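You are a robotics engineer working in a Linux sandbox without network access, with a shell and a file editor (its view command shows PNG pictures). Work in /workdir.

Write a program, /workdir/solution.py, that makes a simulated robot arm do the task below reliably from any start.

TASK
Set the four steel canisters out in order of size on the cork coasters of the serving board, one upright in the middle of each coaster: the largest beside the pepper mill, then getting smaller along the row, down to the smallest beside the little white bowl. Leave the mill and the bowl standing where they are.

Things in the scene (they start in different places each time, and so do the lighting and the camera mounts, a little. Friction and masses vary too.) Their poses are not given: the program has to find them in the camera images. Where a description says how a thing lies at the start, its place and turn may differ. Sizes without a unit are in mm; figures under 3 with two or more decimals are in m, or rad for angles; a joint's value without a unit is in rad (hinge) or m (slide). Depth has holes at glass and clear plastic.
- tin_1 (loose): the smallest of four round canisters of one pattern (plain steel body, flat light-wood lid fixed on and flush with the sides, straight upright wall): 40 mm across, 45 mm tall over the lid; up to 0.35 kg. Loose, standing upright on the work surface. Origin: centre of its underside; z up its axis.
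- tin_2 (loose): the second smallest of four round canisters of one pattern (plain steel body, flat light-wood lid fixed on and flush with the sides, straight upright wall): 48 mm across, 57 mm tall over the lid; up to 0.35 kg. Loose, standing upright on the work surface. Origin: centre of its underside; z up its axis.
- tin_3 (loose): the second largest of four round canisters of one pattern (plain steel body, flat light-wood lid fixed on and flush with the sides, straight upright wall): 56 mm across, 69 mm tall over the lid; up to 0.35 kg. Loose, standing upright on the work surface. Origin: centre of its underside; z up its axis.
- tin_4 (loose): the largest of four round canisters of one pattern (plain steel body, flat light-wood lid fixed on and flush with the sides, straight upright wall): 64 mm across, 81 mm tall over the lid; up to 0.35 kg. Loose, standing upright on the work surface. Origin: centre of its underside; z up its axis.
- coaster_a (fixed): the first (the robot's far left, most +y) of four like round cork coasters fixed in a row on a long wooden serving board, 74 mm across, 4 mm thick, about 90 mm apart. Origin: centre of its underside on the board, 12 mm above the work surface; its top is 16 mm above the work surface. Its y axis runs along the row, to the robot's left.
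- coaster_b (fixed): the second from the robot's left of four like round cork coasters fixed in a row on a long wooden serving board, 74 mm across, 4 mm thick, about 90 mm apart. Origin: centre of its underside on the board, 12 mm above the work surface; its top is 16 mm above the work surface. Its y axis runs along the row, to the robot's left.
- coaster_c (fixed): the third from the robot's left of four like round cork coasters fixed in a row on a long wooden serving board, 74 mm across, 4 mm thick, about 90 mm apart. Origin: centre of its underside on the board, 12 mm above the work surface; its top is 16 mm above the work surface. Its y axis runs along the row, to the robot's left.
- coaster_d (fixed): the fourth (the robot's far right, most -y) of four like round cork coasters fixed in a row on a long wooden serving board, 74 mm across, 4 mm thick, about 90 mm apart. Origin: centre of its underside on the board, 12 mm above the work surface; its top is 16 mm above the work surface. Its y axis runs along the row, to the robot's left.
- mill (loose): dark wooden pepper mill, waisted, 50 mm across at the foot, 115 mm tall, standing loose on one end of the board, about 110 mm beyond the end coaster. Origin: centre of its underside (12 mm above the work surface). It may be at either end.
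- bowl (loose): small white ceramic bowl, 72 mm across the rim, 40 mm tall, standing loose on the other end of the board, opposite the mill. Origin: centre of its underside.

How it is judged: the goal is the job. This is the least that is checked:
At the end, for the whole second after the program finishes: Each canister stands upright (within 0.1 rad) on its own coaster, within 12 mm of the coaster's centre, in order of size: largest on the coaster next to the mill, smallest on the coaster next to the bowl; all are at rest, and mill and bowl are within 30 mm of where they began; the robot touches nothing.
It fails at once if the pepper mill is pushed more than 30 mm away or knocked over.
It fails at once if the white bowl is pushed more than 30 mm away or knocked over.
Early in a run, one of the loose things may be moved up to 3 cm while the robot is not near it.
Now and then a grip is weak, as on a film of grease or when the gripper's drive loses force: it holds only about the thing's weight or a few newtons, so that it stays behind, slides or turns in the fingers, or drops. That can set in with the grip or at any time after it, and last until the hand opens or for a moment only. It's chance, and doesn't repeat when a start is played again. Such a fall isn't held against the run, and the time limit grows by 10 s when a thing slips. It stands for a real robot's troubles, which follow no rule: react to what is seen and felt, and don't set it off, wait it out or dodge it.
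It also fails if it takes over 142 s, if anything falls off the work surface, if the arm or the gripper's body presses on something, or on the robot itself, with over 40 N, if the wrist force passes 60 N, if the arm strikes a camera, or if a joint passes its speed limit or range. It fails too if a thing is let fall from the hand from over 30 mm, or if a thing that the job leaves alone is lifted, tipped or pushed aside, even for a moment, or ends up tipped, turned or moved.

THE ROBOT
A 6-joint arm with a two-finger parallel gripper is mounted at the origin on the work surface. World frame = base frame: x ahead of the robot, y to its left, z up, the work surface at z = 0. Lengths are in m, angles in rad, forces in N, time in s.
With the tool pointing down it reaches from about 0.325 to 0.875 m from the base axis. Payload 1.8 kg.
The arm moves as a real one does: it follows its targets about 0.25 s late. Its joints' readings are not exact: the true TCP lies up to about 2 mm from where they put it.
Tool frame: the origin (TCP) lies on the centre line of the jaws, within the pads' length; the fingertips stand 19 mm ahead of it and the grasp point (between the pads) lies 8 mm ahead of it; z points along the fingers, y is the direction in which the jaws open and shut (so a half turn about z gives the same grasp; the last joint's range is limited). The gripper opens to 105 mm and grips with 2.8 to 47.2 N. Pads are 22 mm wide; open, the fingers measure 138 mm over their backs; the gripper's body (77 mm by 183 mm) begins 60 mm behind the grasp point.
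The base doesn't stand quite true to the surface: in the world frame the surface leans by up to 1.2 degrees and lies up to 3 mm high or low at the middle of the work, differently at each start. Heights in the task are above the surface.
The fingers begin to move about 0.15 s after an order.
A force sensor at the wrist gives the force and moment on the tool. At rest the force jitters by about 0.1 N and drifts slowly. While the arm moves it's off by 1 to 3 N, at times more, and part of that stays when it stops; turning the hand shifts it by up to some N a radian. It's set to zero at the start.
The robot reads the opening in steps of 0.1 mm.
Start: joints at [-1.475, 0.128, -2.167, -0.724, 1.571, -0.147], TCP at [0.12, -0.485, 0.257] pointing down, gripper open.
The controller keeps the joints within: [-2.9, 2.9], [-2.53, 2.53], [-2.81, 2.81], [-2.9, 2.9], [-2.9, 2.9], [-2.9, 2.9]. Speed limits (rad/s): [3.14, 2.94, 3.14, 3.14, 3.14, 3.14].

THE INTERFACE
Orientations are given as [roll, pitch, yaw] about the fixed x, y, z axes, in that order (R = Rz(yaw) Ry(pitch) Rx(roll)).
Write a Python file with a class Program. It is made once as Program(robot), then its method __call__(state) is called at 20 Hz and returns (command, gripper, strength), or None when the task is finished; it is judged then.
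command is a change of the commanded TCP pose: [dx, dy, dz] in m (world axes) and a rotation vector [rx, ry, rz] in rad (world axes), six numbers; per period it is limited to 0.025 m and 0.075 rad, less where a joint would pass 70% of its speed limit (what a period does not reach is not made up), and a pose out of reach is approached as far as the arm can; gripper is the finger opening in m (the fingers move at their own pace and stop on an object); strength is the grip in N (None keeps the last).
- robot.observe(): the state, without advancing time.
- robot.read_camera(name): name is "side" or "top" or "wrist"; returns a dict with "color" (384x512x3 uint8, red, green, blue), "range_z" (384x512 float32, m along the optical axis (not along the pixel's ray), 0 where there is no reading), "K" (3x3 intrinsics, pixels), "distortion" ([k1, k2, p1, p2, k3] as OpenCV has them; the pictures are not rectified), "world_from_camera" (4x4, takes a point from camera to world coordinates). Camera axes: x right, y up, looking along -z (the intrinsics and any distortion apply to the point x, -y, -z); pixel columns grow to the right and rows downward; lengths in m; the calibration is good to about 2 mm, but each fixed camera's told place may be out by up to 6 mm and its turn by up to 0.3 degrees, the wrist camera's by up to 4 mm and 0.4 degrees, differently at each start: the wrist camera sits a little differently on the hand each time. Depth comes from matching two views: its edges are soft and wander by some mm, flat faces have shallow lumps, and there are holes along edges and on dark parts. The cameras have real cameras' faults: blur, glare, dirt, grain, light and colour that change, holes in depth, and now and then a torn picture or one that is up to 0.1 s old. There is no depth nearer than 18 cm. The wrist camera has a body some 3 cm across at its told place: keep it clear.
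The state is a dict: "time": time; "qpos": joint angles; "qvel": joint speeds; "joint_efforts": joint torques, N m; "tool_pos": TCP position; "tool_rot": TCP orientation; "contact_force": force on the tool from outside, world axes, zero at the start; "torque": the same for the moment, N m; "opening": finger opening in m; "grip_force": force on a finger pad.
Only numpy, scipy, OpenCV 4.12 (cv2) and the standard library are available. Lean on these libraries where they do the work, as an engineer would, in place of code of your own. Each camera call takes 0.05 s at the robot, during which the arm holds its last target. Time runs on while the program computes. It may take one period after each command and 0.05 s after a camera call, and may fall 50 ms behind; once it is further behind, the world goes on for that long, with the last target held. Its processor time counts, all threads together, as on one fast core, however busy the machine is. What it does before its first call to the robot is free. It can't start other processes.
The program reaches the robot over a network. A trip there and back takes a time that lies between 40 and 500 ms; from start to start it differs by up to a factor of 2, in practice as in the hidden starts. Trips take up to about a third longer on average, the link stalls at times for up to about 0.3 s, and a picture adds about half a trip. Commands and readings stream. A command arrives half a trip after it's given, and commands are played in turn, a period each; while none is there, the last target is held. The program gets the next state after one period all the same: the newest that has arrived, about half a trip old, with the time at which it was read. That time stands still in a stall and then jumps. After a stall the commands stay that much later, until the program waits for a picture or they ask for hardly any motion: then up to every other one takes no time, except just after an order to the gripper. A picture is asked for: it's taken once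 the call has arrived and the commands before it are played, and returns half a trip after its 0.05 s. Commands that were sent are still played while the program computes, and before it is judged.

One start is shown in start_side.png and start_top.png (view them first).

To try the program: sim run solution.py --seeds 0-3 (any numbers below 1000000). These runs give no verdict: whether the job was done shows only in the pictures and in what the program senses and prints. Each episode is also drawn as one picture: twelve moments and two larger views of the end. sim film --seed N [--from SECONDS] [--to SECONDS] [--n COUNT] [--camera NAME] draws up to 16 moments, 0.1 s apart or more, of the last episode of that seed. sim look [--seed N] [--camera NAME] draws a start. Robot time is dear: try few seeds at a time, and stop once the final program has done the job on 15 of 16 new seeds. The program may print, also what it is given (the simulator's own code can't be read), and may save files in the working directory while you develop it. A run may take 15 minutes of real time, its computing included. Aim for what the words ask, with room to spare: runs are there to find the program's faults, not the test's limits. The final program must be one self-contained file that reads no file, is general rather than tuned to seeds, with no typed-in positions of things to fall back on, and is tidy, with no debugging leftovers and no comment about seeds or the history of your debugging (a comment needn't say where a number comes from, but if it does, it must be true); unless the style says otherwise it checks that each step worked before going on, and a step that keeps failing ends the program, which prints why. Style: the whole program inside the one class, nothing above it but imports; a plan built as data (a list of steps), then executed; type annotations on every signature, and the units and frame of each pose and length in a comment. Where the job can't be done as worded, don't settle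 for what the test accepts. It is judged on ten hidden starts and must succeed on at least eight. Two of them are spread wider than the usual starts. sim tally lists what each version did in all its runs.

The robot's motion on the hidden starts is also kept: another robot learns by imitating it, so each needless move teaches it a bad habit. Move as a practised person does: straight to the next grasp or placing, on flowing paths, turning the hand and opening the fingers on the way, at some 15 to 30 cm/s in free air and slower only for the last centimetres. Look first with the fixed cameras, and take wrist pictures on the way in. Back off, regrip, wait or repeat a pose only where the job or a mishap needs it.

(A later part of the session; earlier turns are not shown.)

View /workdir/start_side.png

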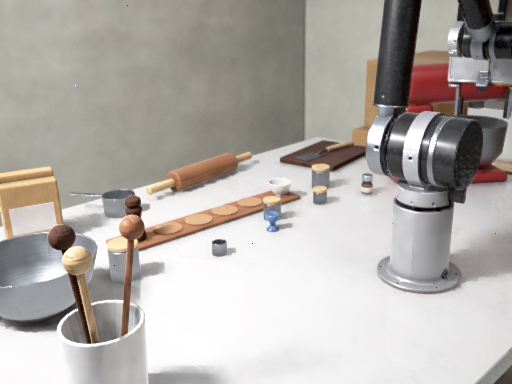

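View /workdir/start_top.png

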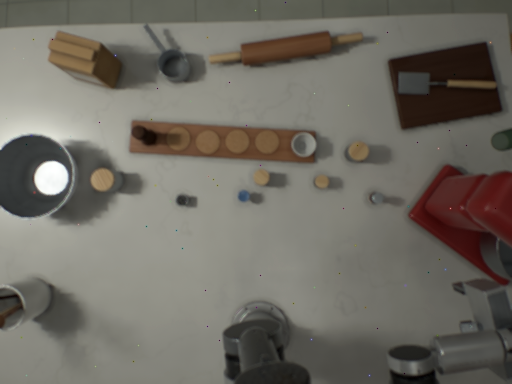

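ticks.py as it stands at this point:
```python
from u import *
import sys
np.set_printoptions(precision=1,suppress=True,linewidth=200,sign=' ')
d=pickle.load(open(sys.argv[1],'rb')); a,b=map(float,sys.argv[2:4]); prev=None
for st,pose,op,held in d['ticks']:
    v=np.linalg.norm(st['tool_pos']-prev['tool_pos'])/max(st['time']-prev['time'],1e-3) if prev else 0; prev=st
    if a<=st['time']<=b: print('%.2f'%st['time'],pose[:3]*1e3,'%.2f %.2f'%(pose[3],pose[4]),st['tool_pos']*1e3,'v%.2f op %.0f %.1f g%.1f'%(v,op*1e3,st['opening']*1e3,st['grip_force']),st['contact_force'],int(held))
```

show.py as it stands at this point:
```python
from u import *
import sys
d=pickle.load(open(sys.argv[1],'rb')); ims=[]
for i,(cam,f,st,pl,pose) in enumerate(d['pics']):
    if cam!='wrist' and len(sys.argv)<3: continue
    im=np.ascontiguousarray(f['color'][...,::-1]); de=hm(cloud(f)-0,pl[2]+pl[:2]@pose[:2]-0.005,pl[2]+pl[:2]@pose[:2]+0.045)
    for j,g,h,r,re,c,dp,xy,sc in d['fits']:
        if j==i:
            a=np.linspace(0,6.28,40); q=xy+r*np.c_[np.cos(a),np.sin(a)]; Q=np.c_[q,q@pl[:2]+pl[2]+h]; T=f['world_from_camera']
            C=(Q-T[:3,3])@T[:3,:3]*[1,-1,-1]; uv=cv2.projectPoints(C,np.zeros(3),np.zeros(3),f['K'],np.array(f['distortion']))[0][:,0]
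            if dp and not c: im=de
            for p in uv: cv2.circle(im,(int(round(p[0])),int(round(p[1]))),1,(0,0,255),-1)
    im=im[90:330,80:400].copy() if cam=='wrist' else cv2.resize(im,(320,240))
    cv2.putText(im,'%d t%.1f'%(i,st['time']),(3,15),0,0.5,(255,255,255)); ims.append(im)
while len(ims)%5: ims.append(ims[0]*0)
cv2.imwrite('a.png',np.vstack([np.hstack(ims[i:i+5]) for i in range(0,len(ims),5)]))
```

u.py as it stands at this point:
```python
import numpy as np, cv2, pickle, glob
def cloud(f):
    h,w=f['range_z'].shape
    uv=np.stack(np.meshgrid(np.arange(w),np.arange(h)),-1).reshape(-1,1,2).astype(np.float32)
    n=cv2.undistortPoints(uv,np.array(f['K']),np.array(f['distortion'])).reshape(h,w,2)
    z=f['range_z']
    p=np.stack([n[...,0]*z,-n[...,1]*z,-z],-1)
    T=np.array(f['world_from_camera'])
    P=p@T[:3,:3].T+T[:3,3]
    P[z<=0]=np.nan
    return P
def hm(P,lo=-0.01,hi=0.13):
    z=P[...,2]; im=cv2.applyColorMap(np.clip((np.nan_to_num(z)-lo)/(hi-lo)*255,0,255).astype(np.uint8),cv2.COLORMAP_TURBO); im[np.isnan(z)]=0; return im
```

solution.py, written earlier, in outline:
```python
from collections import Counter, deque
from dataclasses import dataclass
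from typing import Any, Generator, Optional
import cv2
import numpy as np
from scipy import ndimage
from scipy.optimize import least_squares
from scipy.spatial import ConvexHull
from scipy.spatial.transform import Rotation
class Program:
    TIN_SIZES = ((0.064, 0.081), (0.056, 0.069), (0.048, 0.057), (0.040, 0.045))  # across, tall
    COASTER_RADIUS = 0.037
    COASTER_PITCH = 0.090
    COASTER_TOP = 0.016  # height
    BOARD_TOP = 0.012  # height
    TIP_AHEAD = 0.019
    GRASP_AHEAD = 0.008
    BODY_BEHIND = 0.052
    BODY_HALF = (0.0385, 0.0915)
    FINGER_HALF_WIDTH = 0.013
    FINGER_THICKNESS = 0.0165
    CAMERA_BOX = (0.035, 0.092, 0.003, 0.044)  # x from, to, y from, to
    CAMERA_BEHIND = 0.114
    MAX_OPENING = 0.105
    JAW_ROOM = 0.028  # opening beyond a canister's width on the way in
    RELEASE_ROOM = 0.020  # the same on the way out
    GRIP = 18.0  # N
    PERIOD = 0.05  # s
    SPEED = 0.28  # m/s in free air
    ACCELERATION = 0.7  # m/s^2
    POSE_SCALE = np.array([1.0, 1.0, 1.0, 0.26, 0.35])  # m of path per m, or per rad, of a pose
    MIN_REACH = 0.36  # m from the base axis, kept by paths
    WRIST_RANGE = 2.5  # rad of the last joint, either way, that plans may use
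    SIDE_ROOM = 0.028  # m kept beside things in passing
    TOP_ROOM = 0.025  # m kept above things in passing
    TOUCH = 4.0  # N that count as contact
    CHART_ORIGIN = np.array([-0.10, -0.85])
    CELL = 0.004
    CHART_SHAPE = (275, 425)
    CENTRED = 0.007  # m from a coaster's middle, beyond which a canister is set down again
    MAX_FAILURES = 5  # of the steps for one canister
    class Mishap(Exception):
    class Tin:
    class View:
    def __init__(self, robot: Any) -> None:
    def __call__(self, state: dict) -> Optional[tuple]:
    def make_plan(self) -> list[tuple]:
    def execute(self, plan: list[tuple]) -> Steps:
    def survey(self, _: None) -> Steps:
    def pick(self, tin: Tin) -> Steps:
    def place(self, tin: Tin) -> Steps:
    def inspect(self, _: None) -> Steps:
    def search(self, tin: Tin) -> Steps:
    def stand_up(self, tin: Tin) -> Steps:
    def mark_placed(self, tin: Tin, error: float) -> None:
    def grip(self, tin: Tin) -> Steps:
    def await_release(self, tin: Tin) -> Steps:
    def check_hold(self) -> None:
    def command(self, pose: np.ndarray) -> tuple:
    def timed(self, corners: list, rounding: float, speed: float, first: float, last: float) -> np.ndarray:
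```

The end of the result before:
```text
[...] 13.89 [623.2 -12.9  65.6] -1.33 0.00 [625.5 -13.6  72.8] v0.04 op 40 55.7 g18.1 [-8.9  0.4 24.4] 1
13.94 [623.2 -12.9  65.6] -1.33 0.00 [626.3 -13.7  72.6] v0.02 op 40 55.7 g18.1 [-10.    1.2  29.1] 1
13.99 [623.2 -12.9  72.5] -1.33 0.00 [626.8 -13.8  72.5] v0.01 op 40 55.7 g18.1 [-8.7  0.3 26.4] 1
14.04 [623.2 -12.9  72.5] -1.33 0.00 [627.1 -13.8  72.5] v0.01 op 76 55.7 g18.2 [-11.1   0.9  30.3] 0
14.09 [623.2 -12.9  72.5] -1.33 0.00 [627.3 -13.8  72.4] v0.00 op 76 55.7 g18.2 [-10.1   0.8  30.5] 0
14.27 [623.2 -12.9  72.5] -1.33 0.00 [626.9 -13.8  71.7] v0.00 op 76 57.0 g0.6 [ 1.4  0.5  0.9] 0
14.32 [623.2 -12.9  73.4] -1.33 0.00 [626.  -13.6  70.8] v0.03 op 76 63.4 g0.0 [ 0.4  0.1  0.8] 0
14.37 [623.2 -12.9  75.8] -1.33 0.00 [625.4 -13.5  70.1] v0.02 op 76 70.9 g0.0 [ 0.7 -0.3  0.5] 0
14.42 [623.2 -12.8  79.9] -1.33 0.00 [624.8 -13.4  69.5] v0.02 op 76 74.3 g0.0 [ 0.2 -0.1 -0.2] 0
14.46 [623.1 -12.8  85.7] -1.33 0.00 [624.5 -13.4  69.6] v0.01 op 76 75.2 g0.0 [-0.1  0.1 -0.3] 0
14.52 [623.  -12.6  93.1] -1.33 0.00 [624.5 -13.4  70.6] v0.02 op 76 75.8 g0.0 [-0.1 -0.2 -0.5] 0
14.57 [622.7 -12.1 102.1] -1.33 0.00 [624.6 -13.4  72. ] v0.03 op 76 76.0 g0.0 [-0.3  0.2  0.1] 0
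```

```bash
cd /workdir; python3 ticks.py data/r_1799216619106738537.pkl 10.9 13.3;  python3 ticks.py data/r_1799216598305628118.pkl 11.4 13; python3 ticks.py data/r_1799216619106738537.pkl 24.9 28; python3 show.py data/r_1799216619106738537.pkl
```

View /workdir/a.png

```text
10.91 [ 518.9  438.    56.3] -1.68 0.00 [ 520.1  438.2   59.1] v0.00 op 40 82.7 g0.0 [ 0.5 -0.6  0.4] 0
10.96 [ 518.9  438.    56.3] -1.68 0.00 [ 520.1  438.2   59. ] v0.00 op 40 76.3 g0.0 [ 0.5 -0.5  0.4] 0
11.01 [ 518.9  438.    56.3] -1.68 0.00 [ 520.   438.2   58.8] v0.00 op 40 67.8 g0.0 [ 0.5 -0.4  0.3] 0
11.06 [ 518.9  438.    56.3] -1.68 0.00 [ 520.   438.1   58.6] v0.00 op 40 58.7 g0.0 [ 0.5 -0.4  0.2] 0
11.11 [ 518.9  438.    57.2] -1.68 0.00 [ 520.   438.3   58.6] v0.00 op 40 55.7 g18.0 [-0.1 -0.4  2.6] 1
11.16 [ 518.9  437.9   59.8] -1.68 0.00 [ 520.   438.2   58.6] v0.00 op 40 55.7 g18.0 [-0.1 -0.8  2.6] 1
11.20 [ 518.9  437.9   64.1] -1.68 0.00 [ 520.   438.2   58.6] v0.00 op 40 55.7 g18.0 [ 1.6  0.   3.1] 1
11.26 [ 518.9  437.9   70.3] -1.68 0.00 [ 519.9  438.2   58.6] v0.00 op 40 55.7 g18.0 [ 1.6  0.2  4.4] 1
11.30 [ 518.8  437.9   78.1] -1.68 0.00 [ 519.9  438.2   58.6] v0.00 op 40 55.7 g18.0 [ 1.8  0.1  5.4] 1
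11.36 [ 518.8  437.7   87.7] -1.68 0.00 [ 519.8  438.1   58.5] v0.00 op 40 55.7 g18.0 [ 2.   0.2  6.3] 1
11.41 [ 518.6  437.1   99.1] -1.68 0.00 [ 519.8  438.1   58.6] v0.00 op 40 55.7 g18.0 [ 2.2  0.4  6.7] 1
11.46 [ 517.7  434.7  111.9] -1.68 0.00 [ 519.3  437.8   58.6] v0.01 op 40 55.7 g18.0 [ 1.3  0.1  1.1] 1
11.50 [ 515.1  427.4  123.4] -1.68 0.00 [ 518.   436.9   58.9] v0.04 op 40 55.7 g18.0 [ 0.8 -0.5 -2.7] 1
11.56 [ 511.4  416.1  130.5] -1.68 0.00 [ 516.5  435.9   62.6] v0.07 op 40 55.7 g18.0 [ 0.3 -0.8 -3.1] 1
11.60 [ 507.7  403.4  135.1] -1.68 0.00 [ 516.3  435.8   68.4] v0.14 op 40 55.7 g18.0 [ 0.5 -1.1 -3. ] 1
11.66 [ 504.4  390.4  139.1] -1.68 0.00 [ 516.6  436.    79.9] v0.20 op 40 55.7 g18.0 [ 1.9 -1.2 -2.6] 1
11.71 [ 501.6  377.2  142.9] -1.68 0.00 [ 516.   435.6   91. ] v0.22 op 40 55.7 g18.0 [ 3.3 -0.1 -1.5] 1
11.76 [ 499.4  364.   146.7] -1.68 0.00 [ 513.7  433.9  101.9] v0.23 op 40 55.7 g18.0 [ 1.9  1.4 -0.8] 1
11.81 [ 497.8  350.6  150.6] -1.68 0.00 [ 510.8  429.6  111.9] v0.22 op 40 55.7 g15.1 [ 1.1  0.2  0.1] 1
11.86 [ 496.8  337.2  154.5] -1.68 0.00 [ 508.   422.3  120.4] v0.23 op 40 55.7 g14.0 [ 1.7  0.2 -0.5] 1
11.91 [ 496.4  323.8  158.4] -1.68 0.00 [ 505.2  412.7  127.3] v0.24 op 40 55.7 g18.0 [ 1.4 -0.1 -0.7] 1
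11.96 [ 496.5  310.4  162.4] -1.68 0.00 [ 502.1  401.3  132.5] v0.26 op 40 55.7 g18.0 [ 0.6 -1.3 -1.6] 1
12.00 [ 497.3  297.   166.3] -1.68 0.00 [ 499.5  391.1  136. ] v0.27 op 40 55.7 g18.0 [-0.1 -1.3 -1.2] 1
12.06 [ 498.5  283.5  169.8] -1.68 0.00 [ 496.5  376.2  140.6] v0.27 op 40 55.7 g18.0 [-0.9 -1.  -1.7] 1
12.11 [ 500.3  270.   172.9] -1.68 0.00 [ 495.   363.4  144.8] v0.27 op 40 55.7 g18.0 [-0.  -0.8 -1.5] 1
12.16 [ 502.6  256.4  175.4] -1.68 0.00 [ 494.   350.6  149.1] v0.27 op 40 55.7 g18.0 [ 0.7 -0.  -1.4] 1
12.21 [ 505.4  242.9  177.5] -1.68 0.00 [ 493.4  338.   153.2] v0.27 op 40 55.7 g18.0 [ 0.5  0.2 -1.2] 1
12.22 [ 508.7  229.4  179.2] -1.68 0.00 [ 493.4  333.8  154.5] v0.26 op 40 55.7 g18.0 [ 0.4  0.1 -1.6] 1
12.22 [ 512.3  216.   180.9] -1.68 0.00 [ 493.4  333.8  154.5] v0.00 op 40 55.7 g18.0 [ 0.4  0.1 -1.6] 1
12.22 [ 516.3  202.7  182.5] -1.68 0.00 [ 493.4  333.8  154.5] v0.00 op 40 55.7 g18.0 [ 0.4  0.1 -1.6] 1
12.41 [ 520.7  189.4  183.9] -1.68 0.00 [ 496.5  286.7  168. ] v0.27 op 40 55.7 g18.0 [-0.1 -0.8 -1.3] 1
12.46 [ 525.3  176.3  185.2] -1.68 0.00 [ 498.3  275.1  171.1] v0.24 op 40 55.7 g18.0 [ 1.  -1.7 -2. ] 1
12.51 [ 530.2  163.2  185.9] -1.68 0.00 [ 499.9  266.   173.6] v0.19 op 40 55.7 g18.0 [ 0.9 -0.6 -2.1] 1
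12.55 [ 535.4  150.2  186.3] -1.68 0.00 [ 501.2  259.3  175. ] v0.17 op 40 55.7 g18.0 [ 0.3  0.2 -1.4] 1
12.61 [ 540.8  137.3  186.3] -1.68 0.00 [ 503.5  248.9  176.4] v0.18 op 40 55.7 g18.0 [ 1.2 -1.4 -2.1] 1
12.66 [ 546.3  124.5  186.1] -1.68 0.00 [ 506.1  239.   177.7] v0.20 op 40 55.7 g18.0 [-0.  -0.3 -0.9] 1
12.71 [ 552.   111.7  185.8] -1.68 0.00 [ 509.5  228.2  179.4] v0.23 op 40 55.7 g18.0 [-1.7  0.1 -2.1] 1
12.76 [ 557.8   99.   185.2] -1.68 0.00 [ 513.6  216.7  181.4] v0.25 op 40 55.7 g18.0 [-0.2 -0.8 -0.9] 1
12.81 [ 563.7   86.4  183.7] -1.68 0.00 [ 517.8  204.6  183. ] v0.26 op 40 55.7 g18.0 [-0.7 -0.1 -1.4] 1
12.86 [ 569.4   74.2  180.2] -1.68 0.00 [ 522.1  192.1  184.2] v0.27 op 40 55.7 g18.0 [-0.5 -0.2 -1.7] 1
12.90 [ 574.3   63.9  172.5] -1.68 0.00 [ 525.5  181.5  184.7] v0.27 op 40 55.7 g18.0 [-0.2  0.2 -1.9] 1
12.96 [ 577.2   57.9  161.6] -1.68 0.00 [ 529.8  166.4  184.2] v0.27 op 40 55.7 g18.0 [ 1.3 -0.9 -2.3] 1
13.01 [ 578.4   55.4  150.1] -1.68 0.00 [ 533.1  153.4  183.6] v0.27 op 40 55.7 g18.0 [-0.5 -1.2 -3.7] 1
13.06 [ 578.8   54.5  139.4] -1.68 0.00 [ 537.7  140.7  184.4] v0.27 op 40 55.7 g18.0 [ 0.7 -1.2 -3.6] 1
13.11 [ 578.9   54.2  129.7] -1.68 0.00 [ 543.6  128.2  186.1] v0.28 op 40 55.7 g18.0 [ 0.7 -0.2 -1. ] 1
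13.16 [ 579.    54.2  121.1] -1.68 0.00 [ 549.9  115.7  186.9] v0.28 op 40 55.7 g18.0 [ 1.4  0.8 -1.5] 1
13.21 [ 579.    54.1  113.4] -1.68 0.00 [ 555.5  103.5  185.5] v0.27 op 40 55.7 g18.0 [ 2.  -0.1 -1.5] 1
13.25 [ 579.    54.1  106.9] -1.68 0.00 [ 559.1   94.   181.9] v0.26 op 40 55.7 g18.0 [ 0.3 -1.5 -3.2] 1
13.30 [ 579.    54.1  101.3] -1.68 0.00 [ 563.2   84.   176.1] v0.25 op 40 55.7 g18.0 [ 0.7 -2.5 -1.9] 1
11.40 [ 449.6 -134.7   46.8] -1.33 0.00 [ 448.8 -134.7   48.9] v0.02 op 40 82.7 g0.0 [ 0.  -0.3  0.2] 0
11.45 [ 449.6 -134.7   46.8] -1.33 0.00 [ 448.9 -134.8   48.8] v0.00 op 40 76.3 g0.0 [-0.  -0.2  0.2] 0
11.49 [ 449.6 -134.7   46.8] -1.33 0.00 [ 448.9 -134.8   48.7] v0.00 op 40 69.4 g0.0 [-0.1 -0.2  0.1] 0
11.54 [ 449.6 -134.7   46.8] -1.33 0.00 [ 448.9 -134.9   48.5] v0.00 op 40 60.2 g0.0 [ 0.  -0.3  0.3] 0
11.60 [ 449.6 -134.7   47.7] -1.33 0.00 [ 449.1 -134.9   48.5] v0.00 op 40 55.7 g18.0 [-0.1  0.3  2.8] 1
11.65 [ 449.6 -134.7   50.1] -1.33 0.00 [ 449.1 -134.9   48.5] v0.00 op 40 55.7 g18.0 [-1.   0.3  5.1] 1
11.70 [ 449.6 -134.7   54.3] -1.33 0.00 [ 449.2 -135.    48.5] v0.00 op 40 55.7 g18.0 [-1.3  0.5  6.8] 1
11.75 [ 449.6 -134.7   60.1] -1.33 0.00 [ 449.2 -135.    48.5] v0.00 op 40 55.7 g18.0 [-1.3  0.5  7.5] 1
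11.80 [ 449.7 -134.7   67.5] -1.33 0.00 [ 449.2 -135.    48.5] v0.00 op 40 55.7 g18.0 [-1.4  0.5  7.3] 1
11.85 [ 449.9 -134.5   76.6] -1.33 0.00 [ 449.2 -135.    48.5] v0.00 op 40 55.7 g18.0 [-1.3  0.4  7.3] 1
11.90 [ 450.8 -133.9   87.4] -1.33 0.00 [ 449.2 -135.    48.5] v0.00 op 40 55.7 g18.0 [-0.2 -0.5  0. ] 1
11.94 [ 454.2 -131.5   99. ] -1.33 0.00 [ 448.7 -134.7   48.7] v0.01 op 40 55.7 g18.0 [ 0.4 -0.4 -1.7] 1
12.00 [ 462.8 -125.4  107.1] -1.33 0.00 [ 447.9 -134.4   50.5] v0.04 op 40 55.7 g18.0 [-0.3 -0.2 -2.5] 1
12.05 [ 473.7 -117.7  110. ] -1.33 0.00 [ 448.2 -134.5   55.1] v0.09 op 40 55.7 g18.0 [ 0.  -0.1 -2.4] 1
12.09 [ 484.8 -109.9  111. ] -1.33 0.00 [ 448.7 -134.7   60.5] v0.13 op 40 55.7 g18.0 [-0.3  0.4 -2.3] 1
12.14 [ 495.9 -102.1  111.6] -1.33 0.00 [ 449.  -134.8   68. ] v0.15 op 40 55.7 g18.0 [ 0.4  0.1 -2.8] 1
12.20 [507.1 -94.2 112.1] -1.33 0.00 [ 450.  -135.    77.9] v0.17 op 40 55.7 g13.1 [-0.5 -1.5 -1.4] 1
12.25 [518.2 -86.4 112.6] -1.33 0.00 [ 454.2 -134.1   87.1] v0.20 op 40 55.7 g18.0 [ 0.2 -1.6 -2.5] 1
12.30 [529.3 -78.5 113.1] -1.33 0.00 [ 461.  -131.4   95.6] v0.22 op 40 55.7 g18.0 [-0.5 -1.3 -0.6] 1
12.35 [540.5 -70.7 113.6] -1.33 0.00 [ 469.5 -126.9  102. ] v0.23 op 40 55.7 g18.0 [-0.5 -0.4 -0.1] 1
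12.40 [551.6 -62.8 114.1] -1.33 0.00 [ 478.5 -121.2  106.1] v0.23 op 40 55.7 g18.0 [-0.5  0.5 -0.2] 1
12.45 [562.7 -55.  114.5] -1.33 0.00 [ 488.  -114.5  108.3] v0.24 op 40 55.7 g18.0 [ 0.2 -0.5 -1.8] 1
12.50 [573.6 -47.3 115. ] -1.33 0.00 [ 498.2 -107.5  111. ] v0.25 op 40 55.7 g18.0 [ 0.1 -1.8 -1.7] 1
12.54 [583.7 -40.2 115.4] -1.33 0.00 [ 507.3 -101.6  113.2] v0.27 op 40 55.7 g18.0 [ 0.  -0.8 -2. ] 1
12.60 [592.9 -33.7 115.6] -1.33 0.00 [520.3 -93.1 115.6] v0.27 op 40 55.7 g18.0 [-0.7 -0.9 -1.6] 1
12.65 [601.4 -27.8 115.3] -1.33 0.00 [531.3 -85.5 116.6] v0.27 op 40 55.7 g18.0 [ 0.2 -0.5 -0.5] 1
12.70 [608.9 -22.5 114. ] -1.33 0.00 [542.2 -77.9 117.2] v0.27 op 40 55.7 g18.0 [ 0.3 -1.  -0.6] 1
12.75 [615.2 -18.  110.9] -1.33 0.00 [553.  -70.3 117.5] v0.26 op 40 55.7 g18.0 [ 1.3  0.2 -0.6] 1
12.80 [619.5 -15.  105.8] -1.33 0.00 [563.5 -62.8 117.9] v0.26 op 40 55.7 g18.0 [ 0.5  1.  -1. ] 1
12.85 [622.  -13.3 100.2] -1.33 0.00 [573.7 -55.7 118.1] v0.25 op 40 55.7 g18.0 [ 0.5  2.  -0.8] 1
12.89 [623.6 -12.1  95.2] -1.33 0.00 [581.7 -50.  118.3] v0.24 op 40 55.7 g18.0 [-0.4  1.2 -1.9] 1
12.95 [623.5 -12.3  91.9] -1.33 0.00 [592.2 -42.6 118.1] v0.22 op 40 55.7 g18.0 [ 0.6 -0.7 -1. ] 1
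24.91 [ 466.8 -122.1   39.1] -2.72 0.00 [ 465.2 -121.2   40.6] v0.02 op 24 66.6 g0.0 [ 2. -3.  0.] 0
24.96 [ 466.8 -122.1   39.1] -2.72 0.00 [ 465.9 -121.7   40.7] v0.02 op 24 60.2 g0.0 [ 2.  -3.1  0.2] 0
25.01 [ 466.8 -122.1   39.1] -2.72 0.00 [ 466.5 -122.1   40.9] v0.01 op 24 51.8 g0.0 [ 1.4 -3.   0.1] 0
25.06 [ 466.8 -122.1   39.1] -2.72 0.00 [ 466.7 -122.3   40.9] v0.01 op 24 42.7 g0.2 [ 1.1 -4.6  0.9] 0
25.11 [ 466.9 -122.1   40. ] -2.72 0.00 [ 466.9 -122.5   40.9] v0.00 op 24 39.6 g18.0 [ 1.3 -2.5  2.2] 1
25.16 [ 467.  -122.1   42.4] -2.72 0.00 [ 467.1 -122.6   40.9] v0.00 op 24 39.6 g18.0 [ 1.1 -2.3  3. ] 1
25.21 [ 467.3 -122.1   46.4] -2.72 0.00 [ 467.2 -122.6   40.9] v0.00 op 24 39.6 g18.0 [ 1.1 -2.4  4.4] 1
25.26 [ 467.8 -122.2   52. ] -2.72 0.00 [ 467.3 -122.7   40.9] v0.00 op 24 39.6 g18.0 [ 1.4 -2.9  1.9] 1
25.31 [ 469.  -122.2   59.1] -2.72 0.00 [ 467.3 -122.7   40.8] v0.00 op 24 39.7 g9.6 [ 1.6 -2.8  0.9] 1
25.36 [ 471.7 -122.3   67.1] -2.71 0.00 [ 467.3 -122.7   40.8] v0.00 op 24 39.7 g8.9 [ 1.5 -2.6  0.9] 1
25.41 [ 477.1 -122.6   74.5] -2.69 0.00 [ 467.2 -122.7   40.8] v0.00 op 24 39.7 g8.9 [ 1.8 -3.   0.1] 1
25.46 [ 485.  -123.    79.8] -2.66 0.00 [ 466.4 -122.3   41. ] v0.02 op 24 39.7 g8.8 [ 1.6 -2.9 -1. ] 1
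25.51 [ 494.3 -123.5   83.5] -2.62 0.00 [ 465.8 -122.1   43.1] v0.04 op 24 39.7 g8.8 [ 1.7 -3.2 -2. ] 1
25.56 [ 503.8 -123.9   86.2] -2.59 0.00 [ 466.1 -122.2   47.6] v0.09 op 24 39.7 g8.8 [ 1.6 -3.5 -1.3] 1
25.61 [ 513.4 -124.4   88.5] -2.55 0.00 [ 468.2 -123.1   53.8] v0.13 op 24 39.7 g8.8 [ 0.4 -3.2 -1.4] 1
25.65 [ 523.  -124.9   90.8] -2.52 0.00 [ 471.1 -124.3   59.5] v0.16 op 24 39.7 g8.8 [ 0.6 -3.  -1.6] 1
25.71 [ 532.6 -125.3   93. ] -2.48 0.00 [ 476.9 -126.8   67.5] v0.17 op 24 39.7 g8.8 [ 0.  -3.4 -0.8] 1
25.76 [ 542.  -125.8   95.1] -2.45 0.00 [ 483.5 -128.4   73.5] v0.18 op 24 39.7 g8.8 [ 1.2 -2.8 -0.1] 1
25.81 [ 550.6 -126.2   97.1] -2.42 0.00 [ 490.9 -129.5   78.3] v0.18 op 24 39.7 g8.8 [ 1.9 -2.2  0.2] 1
25.85 [ 558.6 -126.6   98.7] -2.39 0.00 [ 497.6 -130.2   81.5] v0.18 op 24 39.7 g8.8 [ 2.4 -3.2 -0.3] 1
25.91 [ 565.9 -127.    99.9] -2.36 0.00 [ 507.4 -130.9   85. ] v0.18 op 24 39.7 g8.8 [ 2.2 -3.  -0.5] 1
25.96 [ 572.5 -127.3   99.9] -2.34 0.00 [ 516.1 -131.4   87.5] v0.18 op 24 39.7 g8.8 [ 2.  -3.1 -0.9] 1
26.01 [ 578.2 -127.6   98. ] -2.32 0.00 [ 525.1 -131.9   90.4] v0.19 op 24 39.7 g8.8 [ 1.1 -3.1 -0.4] 1
26.01 [ 582.3 -127.8   93.5] -2.30 0.00 [ 525.1 -131.9   90.4] v0.00 op 24 39.7 g8.8 [ 1.1 -3.1 -0.4] 1
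26.01 [ 584.6 -127.9   88.2] -2.29 0.00 [ 525.1 -131.9   90.4] v0.00 op 24 39.7 g8.8 [ 1.1 -3.1 -0.4] 1
26.16 [ 586.1 -128.    83.3] -2.29 0.00 [ 551.7 -133.9  100.8] v0.19 op 24 39.7 g8.8 [ 2.3 -3.3 -0.3] 1
26.21 [ 585.8 -127.6   80.1] -2.29 0.00 [ 558.5 -134.3  102.6] v0.14 op 24 39.7 g8.8 [ 3.  -1.6 -0.2] 1
26.47 [ 585.5 -127.2   76.8] -2.29 0.00 [ 579.6 -133.    96.2] v0.09 op 24 39.7 g8.8 [ 1.6 -1.9 -0.4] 1
26.52 [ 585.2 -126.9   73.6] -2.29 0.00 [ 581.2 -131.8   91.3] v0.11 op 24 39.7 g8.8 [ 1.7 -2.1 -0.5] 1
26.57 [ 584.9 -126.6   70.3] -2.29 0.00 [ 582.  -130.5   87.1] v0.09 op 24 39.7 g8.8 [ 2.2 -2.  -1. ] 1
26.62 [ 584.7 -126.3   67. ] -2.29 0.00 [ 582.3 -129.6   83.9] v0.07 op 24 39.7 g8.8 [ 1.5 -1.7 -0.8] 1
26.66 [ 584.5 -126.1   63.7] -2.29 0.00 [ 582.4 -128.9   81.7] v0.06 op 24 39.7 g8.8 [ 1.5 -1.7 -1.5] 1
26.72 [ 584.5 -126.1   60.4] -2.29 0.00 [ 583.1 -128.3   79.6] v0.04 op 24 39.7 g8.8 [ 1.8 -1.5 -0.4] 1
26.77 [ 584.4 -126.    57.5] -2.29 0.00 [ 583.9 -128.    77.9] v0.04 op 24 39.7 g8.8 [ 1.9 -1.6  0.4] 1
26.82 [ 584.4 -126.    55.4] -2.29 0.00 [ 584.4 -127.7   75.7] v0.05 op 24 39.7 g8.8 [ 1.8 -1.6 -0.1] 1
26.86 [ 584.4 -126.    54.2] -2.29 0.00 [ 584.6 -127.5   73.4] v0.05 op 24 39.7 g8.8 [ 1.3 -2.2 -0.3] 1
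26.91 [ 584.4 -126.    54.2] -2.29 0.00 [ 584.8 -127.3   70.4] v0.06 op 24 39.7 g8.8 [ 1.5 -2.1 -0.6] 1
26.97 [ 584.4 -126.    54.2] -2.29 0.00 [ 584.8 -127.1   66.6] v0.06 op 24 39.7 g8.8 [ 2.  -1.6 -1.1] 1
27.02 [ 584.4 -126.    54.2] -2.29 0.00 [ 584.7 -126.9   63.4] v0.06 op 24 39.7 g8.8 [ 1.9 -1.6 -1. ] 1
27.07 [ 584.4 -126.    54.2] -2.29 0.00 [ 584.5 -126.7   60.5] v0.06 op 24 39.7 g8.8 [ 1.4 -1.9 -0.6] 1
27.12 [ 584.4 -126.    53.5] -2.29 0.00 [ 584.3 -126.6   58.1] v0.05 op 24 39.7 g8.8 [ 1.8 -1.1 -0.7] 1
27.17 [ 584.4 -126.    52.8] -2.29 0.00 [ 584.2 -126.6   56.6] v0.03 op 24 39.7 g8.8 [ 2.  -1.7 -0.6] 1
27.21 [ 584.4 -126.    52.1] -2.29 0.00 [ 584.3 -126.6   55.9] v0.02 op 24 39.7 g8.8 [ 1.3 -2.2 -0.8] 1
27.27 [ 584.4 -126.    51.4] -2.29 0.00 [ 584.5 -126.6   55.6] v0.01 op 24 39.7 g8.8 [ 1.5 -1.8 -0.4] 1
27.32 [ 584.4 -126.    50.7] -2.29 0.00 [ 584.7 -126.7   55.7] v0.00 op 24 39.7 g8.8 [ 1.5 -1.8 -0.2] 1
27.37 [ 584.4 -126.    50. ] -2.29 0.00 [ 584.8 -126.7   55.6] v0.00 op 24 39.7 g8.8 [ 1.5 -2.  -0.3] 1
27.42 [ 584.4 -126.    49.3] -2.29 0.00 [ 584.9 -126.8   55.3] v0.01 op 24 39.7 g8.8 [ 1.6 -1.6 -0.4] 1
27.47 [ 584.4 -126.    48.6] -2.29 0.00 [ 585.  -126.8   54.9] v0.01 op 24 39.7 g8.8 [ 1.3 -1.4  1.6] 1
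27.52 [ 584.4 -126.    47.9] -2.29 0.00 [ 585.  -126.8   54.2] v0.01 op 24 39.7 g8.8 [ 1.6 -1.6  1.3] 1
27.57 [ 584.4 -126.    47.2] -2.29 0.00 [ 584.9 -126.7   53.4] v0.02 op 24 39.7 g8.8 [ 2.  -2.   1.2] 1
27.62 [ 584.4 -126.    46.5] -2.29 0.00 [ 584.8 -126.7   52.6] v0.02 op 24 39.7 g8.8 [ 2.4 -2.4  1.2] 1
27.67 [ 584.4 -126.    45.8] -2.29 0.00 [ 584.6 -126.7   51.6] v0.02 op 24 39.7 g8.8 [ 2.6 -2.3  1.3] 1
27.71 [ 584.4 -126.    50.9] -2.29 0.00 [ 584.5 -126.6   50.9] v0.02 op 24 39.6 g18.1 [ 0.9 -2.   6.1] 1
27.77 [ 584.4 -126.    50.9] -2.29 0.00 [ 585.  -126.7   50.8] v0.01 op 60 39.6 g18.0 [-3.3 -0.2 15.3] 0
27.82 [ 584.4 -126.    50.9] -2.29 0.00 [ 585.4 -126.9   50.8] v0.01 op 60 39.6 g18.0 [-4.7  0.6 18.9] 0
27.98 [ 584.4 -126.    50.9] -2.29 0.00 [ 585.3 -126.9   50.3] v0.00 op 60 41.0 g0.0 [ 1.8 -3.3  0.5] 0
```

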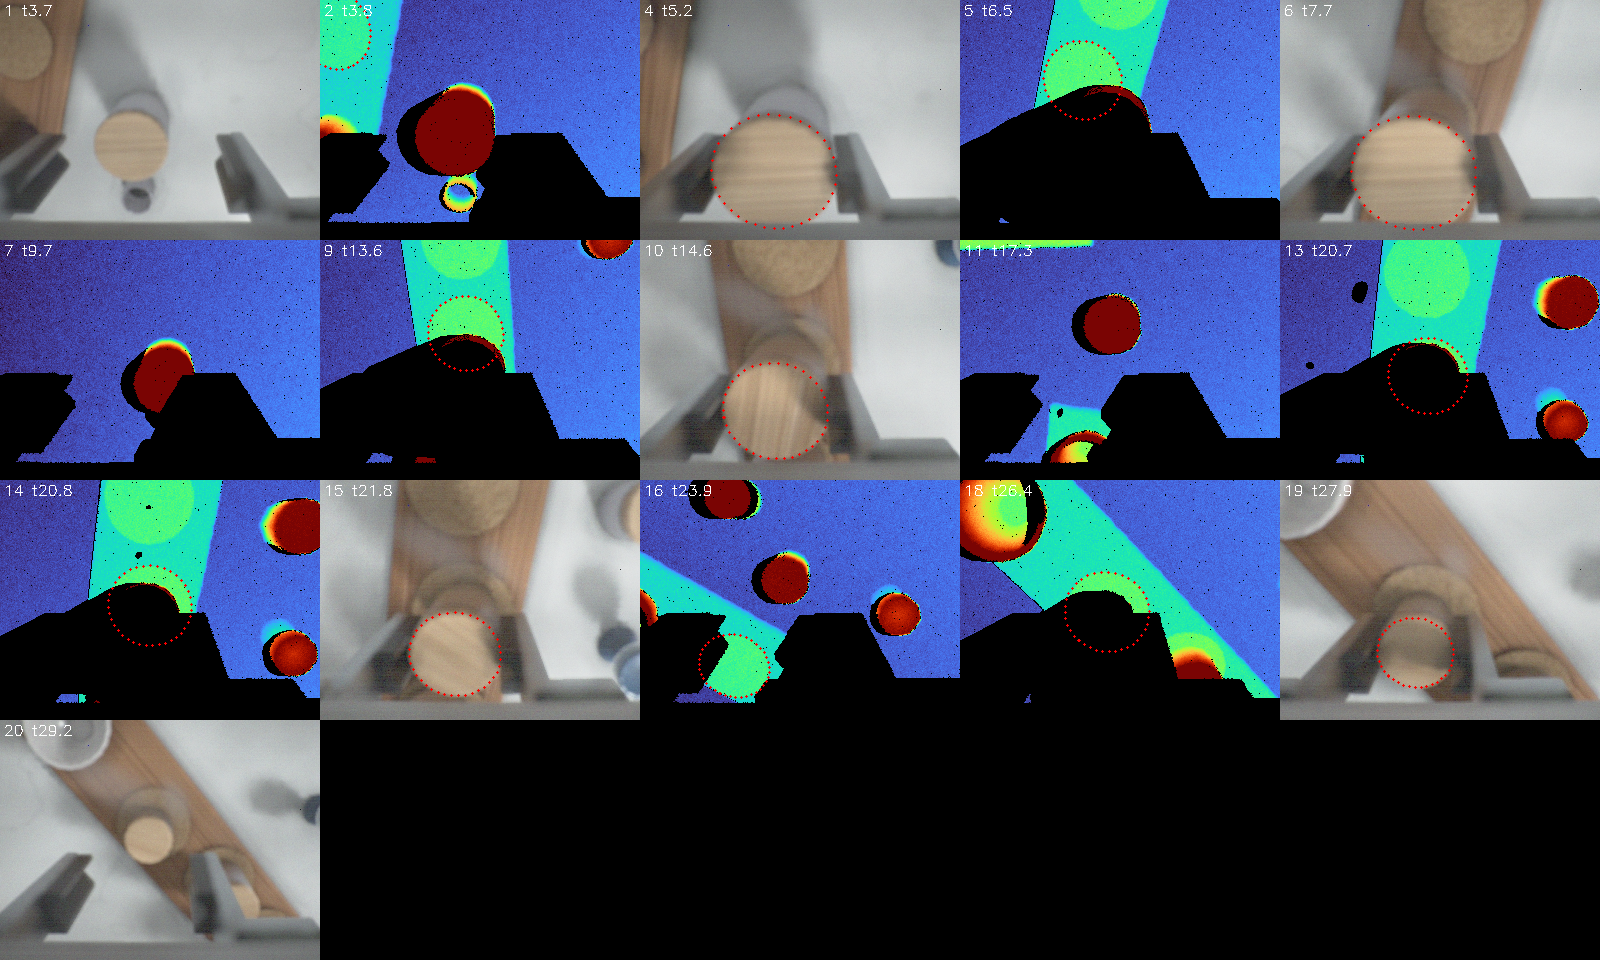

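```bash
cd /workdir; cat > slide.py <<'E'
from u import *
import solution,sys
np.set_printoptions(precision=1,suppress=True,linewidth=200,sign=' ')
class Rb:
    def read_camera(s,c): return s.f
    def observe(s): return s.st
for fn in sys.argv[1:]:
    d=pickle.load(open(fn,'rb')); T=d['ticks']; rb=Rb(); p=solution.Program(rb); print(fn)
    g=[i for i in range(1,len(T)) if T[i][3] and not T[i-1][3]]; r=[i for i in range(1,len(T)) if T[i-1][3] and not T[i][3]]
    cal=[f for f in d['fits'] if f[5] and not f[6]][0]; _,f,st,pl,pose=d['pics'][cal[0]]; Tc=f['world_from_camera']
    m=np.linalg.inv(Tc)@np.r_[st['tool_pos'],1]; jc=p.tool_to_world(cal[7]-st['tool_pos'][:2],pose[3])[1]
    for gi,ri in zip(g,r):
        t0,t1=T[gi][0]['time'],T[ri][0]['time']
        hf=[f for f in d['fits'] if f[5] and f[6] and f[0]>0 and d['pics'][f[0]][2]['time']<t0][-1]
        tcp=T[gi][0]['tool_pos']; pl=d['pics'][hf[0]][3]; hang=tcp[2]-pl@np.r_[hf[7],1]; ahead=p.tool_to_world(hf[7]-tcp[:2],T[gi][1][3])[0]
        for cam,f,st,pl,pose in d['pics']:
            if cam=='wrist' and t0+0.8<st['time']<t1-0.1:
                rb.f,rb.st=f,st; p.plane=pl.copy(); v=p.look('wrist'); q=(f['world_from_camera']@m)[:3]
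                xy=q[:2]+p.tool_to_world(np.array([ahead,jc]),pose[3]); h=q[2]-v.plane@np.r_[xy,1]-hang+hf[2]-0.003
                true=T[ri][0]['tool_pos'][2]-pl@np.r_[pose[:2],1]-0.016-hang
                res=[p.fit_disc(v,xy,h-s,hf[3],0.012,True,False) for s in (-0.004,0,0.004,0.008,0.012,0.016)]
                print('  r%.0f true %.1f'%(hf[3]*1e3,true*1e3),*['%s %.2f'%(p.tool_to_world(a-xy,pose[3])*1e3,b) for a,b in res])
E
python3 slide.py $(ls data/r_* | tail -6)
```

```text
data/r_1799216597198498747.pkl
  r32 true -0.0 [ 1.4  0.2] 0.22 [ 0.3 -0.3] 0.22 [-0.8 -0.4] 0.22 [-1.9 -0.5] 0.20 [-3.1 -0.4] 0.19 [-4.4 -0.5] 0.18
  r32 true 0.0 [ 1.3  0. ] 0.23 [ 0.4 -0.3] 0.24 [-0.8 -0.6] 0.23 [-1.7 -0.7] 0.21 [-2.7 -0.9] 0.19 [-3.8 -1.1] 0.19
  r28 true 0.3 [ 1.5  0.3] 0.25 [ 0.2 -0.3] 0.26 [-1.  -0.5] 0.25 [-1.9 -0.8] 0.23 [-3.1 -1.2] 0.23 [-4.5 -1.6] 0.22
  r24 true 0.3 [ 1.5  0.2] 0.27 [-0.2 -0.4] 0.28 [-1.7 -0.6] 0.28 [-3.3 -0.9] 0.27 [-5.1 -1.2] 0.25 [-7.  -1.2] 0.22
  r20 true 4.6 [ 0.1  0.3] 0.29 [-2.2 -0.6] 0.28 [-4.7 -1.5] 0.26 [-6.9 -2.5] 0.23 [-8.6 -4.1] 0.20 [-10.6  -6.2] 0.17
data/r_1799216598305628118.pkl
  r32 true 0.4 [ 1.4  0.6] 0.30 [-0.6 -0.1] 0.32 [-2.4 -0.5] 0.30 [-4.  -0.3] 0.25 [-6.   0.5] 0.21 [-10.2  -8. ] 0.17
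  r28 true 5.9 [ 3.5  2.2] 0.24 [ 2.1  1.1] 0.30 [-0.1  0.3] 0.33 [-2.4 -0.6] 0.31 [-4.7 -1.2] 0.27 [-6.  -0.7] 0.23
  r28 true 5.9 [ 4.   1.9] 0.23 [ 2.   1.1] 0.30 [-0.2  0.3] 0.33 [-2.7 -0.8] 0.32 [-4.9 -1.5] 0.27 [-6.2 -1.3] 0.22
  r24 true 0.4 [ 0.8  0.7] 0.27 [-0.8  0.3] 0.28 [-2.5 -0.3] 0.27 [-3.9 -0.6] 0.24 [-5.  -0.9] 0.22 [-6.1 -1.5] 0.20
  r20 true 0.1 [ 1.1  0.7] 0.30 [-1.5 -0.2] 0.30 [-4.  -1.2] 0.28 [-6.4 -2. ] 0.26 [-7.4 -2.1] 0.21 [-6.5 -1.5] 0.20
data/r_1799216599674581328.pkl
  r32 true 0.3 [-0.8  0.6] 0.14 [-1.6 -0.1] 0.16 [-2.5 -0.5] 0.17 [-3.4 -0.5] 0.17 [-5.1 -0.3] 0.17 [-6.6 -0.1] 0.17
  r32 true 0.4 [-0.9  0.6] 0.14 [-1.8 -0.1] 0.16 [-2.5 -0.5] 0.17 [-3.5 -0.6] 0.17 [-4.9 -0.3] 0.17 [-6.4 -0.3] 0.16
  r32 true 0.5 [-0.8  0.5] 0.14 [-1.8 -0.1] 0.16 [-2.8 -0.6] 0.17 [-4.  -0.6] 0.17 [-5.2 -0.3] 0.16 [-6.6 -0.3] 0.16
  r28 true 0.3 [ 1.8  0.7] 0.21 [ 0.5 -0.3] 0.21 [-0.5 -1.3] 0.20 [-0.8 -2.4] 0.19 [-1.9 -3.2] 0.19 [-3.3 -3.7] 0.19
  r28 true 0.4 [ 1.4  0.5] 0.19 [ 0.4 -0.5] 0.20 [-0.6 -1.6] 0.19 [-1.2 -2.7] 0.18 [-2.  -3.8] 0.18 [-3.4 -4.3] 0.18
  r28 true 0.4 [ 1.1  0.7] 0.19 [ 0.2 -0.5] 0.19 [-0.4 -1.7] 0.19 [-0.8 -3. ] 0.18 [-2.  -3.7] 0.18 [-3.4 -4.4] 0.18
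  r24 true 0.3 [ 2.5  0.5] 0.24 [ 0.7 -0.1] 0.26 [-1.2 -0.8] 0.25 [-2.9 -1.2] 0.22 [-4.8 -0.9] 0.20 [-7.2  0.1] 0.18
  r20 true 0.3 [ 1.5  0.8] 0.34 [-0.7 -0.1] 0.33 [-3.2 -1. ] 0.30 [-6.1 -2.1] 0.27 [-9.4 -3. ] 0.24 [-12.4  -3.7] 0.21
data/r_1799216601302163832.pkl
  r32 true 0.3 [ 1.3  0.8] 0.24 [-0.5  0.2] 0.28 [-2.1 -0.4] 0.28 [-3.2 -0.3] 0.26 [-5.1  0.5] 0.24 [-8.4  1.4] 0.23
  r32 true 0.5 [ 1.3  0.5] 0.24 [-0.6 -0. ] 0.27 [-2.2 -0.4] 0.27 [-3.3 -0. ] 0.26 [-5.4  0.6] 0.24 [-8.4  1.2] 0.23
  r28 true 4.6 [ 2.7 -0.1] 0.24 [ 0.7  0.3] 0.29 [-1.3 -0.1] 0.30 [-3.2 -0.4] 0.30 [-5.1 -0.5] 0.26 [-7.5  0. ] 0.22
  r24 true 0.2 [ 0.3  0.9] 0.31 [-2.1 -0.1] 0.31 [-4.4 -1.2] 0.28 [-6.5 -2.6] 0.25 [-8.2 -4.8] 0.22 [-9.8 -6.4] 0.20
  r20 true -4.5 [ 1.2  0.7] 0.29 [-1.2 -0.3] 0.29 [-4.  -1.3] 0.26 [-6.5 -2.5] 0.24 [-8.9 -4.5] 0.21 [-10.7  -7. ] 0.20
  r20 true -4.4 [ 1.2  0.7] 0.29 [-1.3 -0.3] 0.29 [-4.  -1.4] 0.28 [-6.6 -2.6] 0.25 [-9.1 -4.6] 0.22 [-11.5  -6.8] 0.21
data/r_1799216616012870184.pkl
  r32 true 0.5 [ 1.9  0.6] 0.26 [-0.1 -0.1] 0.30 [-1.6 -0.7] 0.28 [-2.7 -1. ] 0.26 [-4.3 -1. ] 0.23 [-6.6  0.5] 0.21
  r28 true -0.3 [ 2.2  1.2] 0.31 [ 0.3 -0. ] 0.32 [-1.5 -1.2] 0.30 [-3.5 -2.7] 0.26 [-5.9 -5.2] 0.24 [-8.8 -7.9] 0.21
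  r28 true -0.1 [ 2.1  1.2] 0.31 [ 0.3 -0.1] 0.32 [-1.5 -1.2] 0.30 [-3.6 -2.8] 0.27 [-5.9 -5.3] 0.24 [-8.7 -7.9] 0.21
  r24 true 0.3 [ 1.3  1.1] 0.32 [-1.4 -0.1] 0.32 [-4.2 -1.3] 0.29 [-7.  -2.7] 0.25 [-10.   -4.1] 0.21 [-4.6 -2.4] 0.19
  r20 true -0.3 [ 1.3  0.5] 0.28 [-1.3 -0.5] 0.28 [-3.9 -1.7] 0.28 [-6.4 -3. ] 0.25 [-8.8 -4.4] 0.22 [-9.1 -5.3] 0.19
data/r_1799216619106738537.pkl
  r32 true 0.4 [ 1.8  0.7] 0.25 [-0.2 -0. ] 0.28 [-2.2 -0.6] 0.27 [-4.1 -1.2] 0.23 [-6.4 -1.9] 0.19 [-9.8 -6.9] 0.17
  r28 true 5.1 [ 1.8  3.2] 0.23 [ 0.8  1.5] 0.24 [-0.8  0.5] 0.25 [-2.5 -0.6] 0.23 [-3.6 -1.7] 0.20 [-4.7 -2.7] 0.17
  r24 true -0.2 [ 0.4  1.1] 0.25 [-1.8  0.1] 0.25 [-4.  -1.1] 0.22 [-5.7 -2.7] 0.19 [-7.2 -4.2] 0.18 [-8.8 -5.6] 0.17
  r24 true -0.1 [ 0.9  0.8] 0.23 [-1.5  0. ] 0.24 [-3.9 -1.2] 0.22 [-5.9 -2.9] 0.19 [-6.9 -4.3] 0.17 [-8.5 -5.6] 0.17
  r20 true -4.3 [ 1.5  1.1] 0.25 [-0.8  0.4] 0.25 [-3.5 -0.4] 0.22 [-7.  -1.6] 0.20 [-10.   -2.6] 0.18 [-12.9  -3.5] 0.16
```

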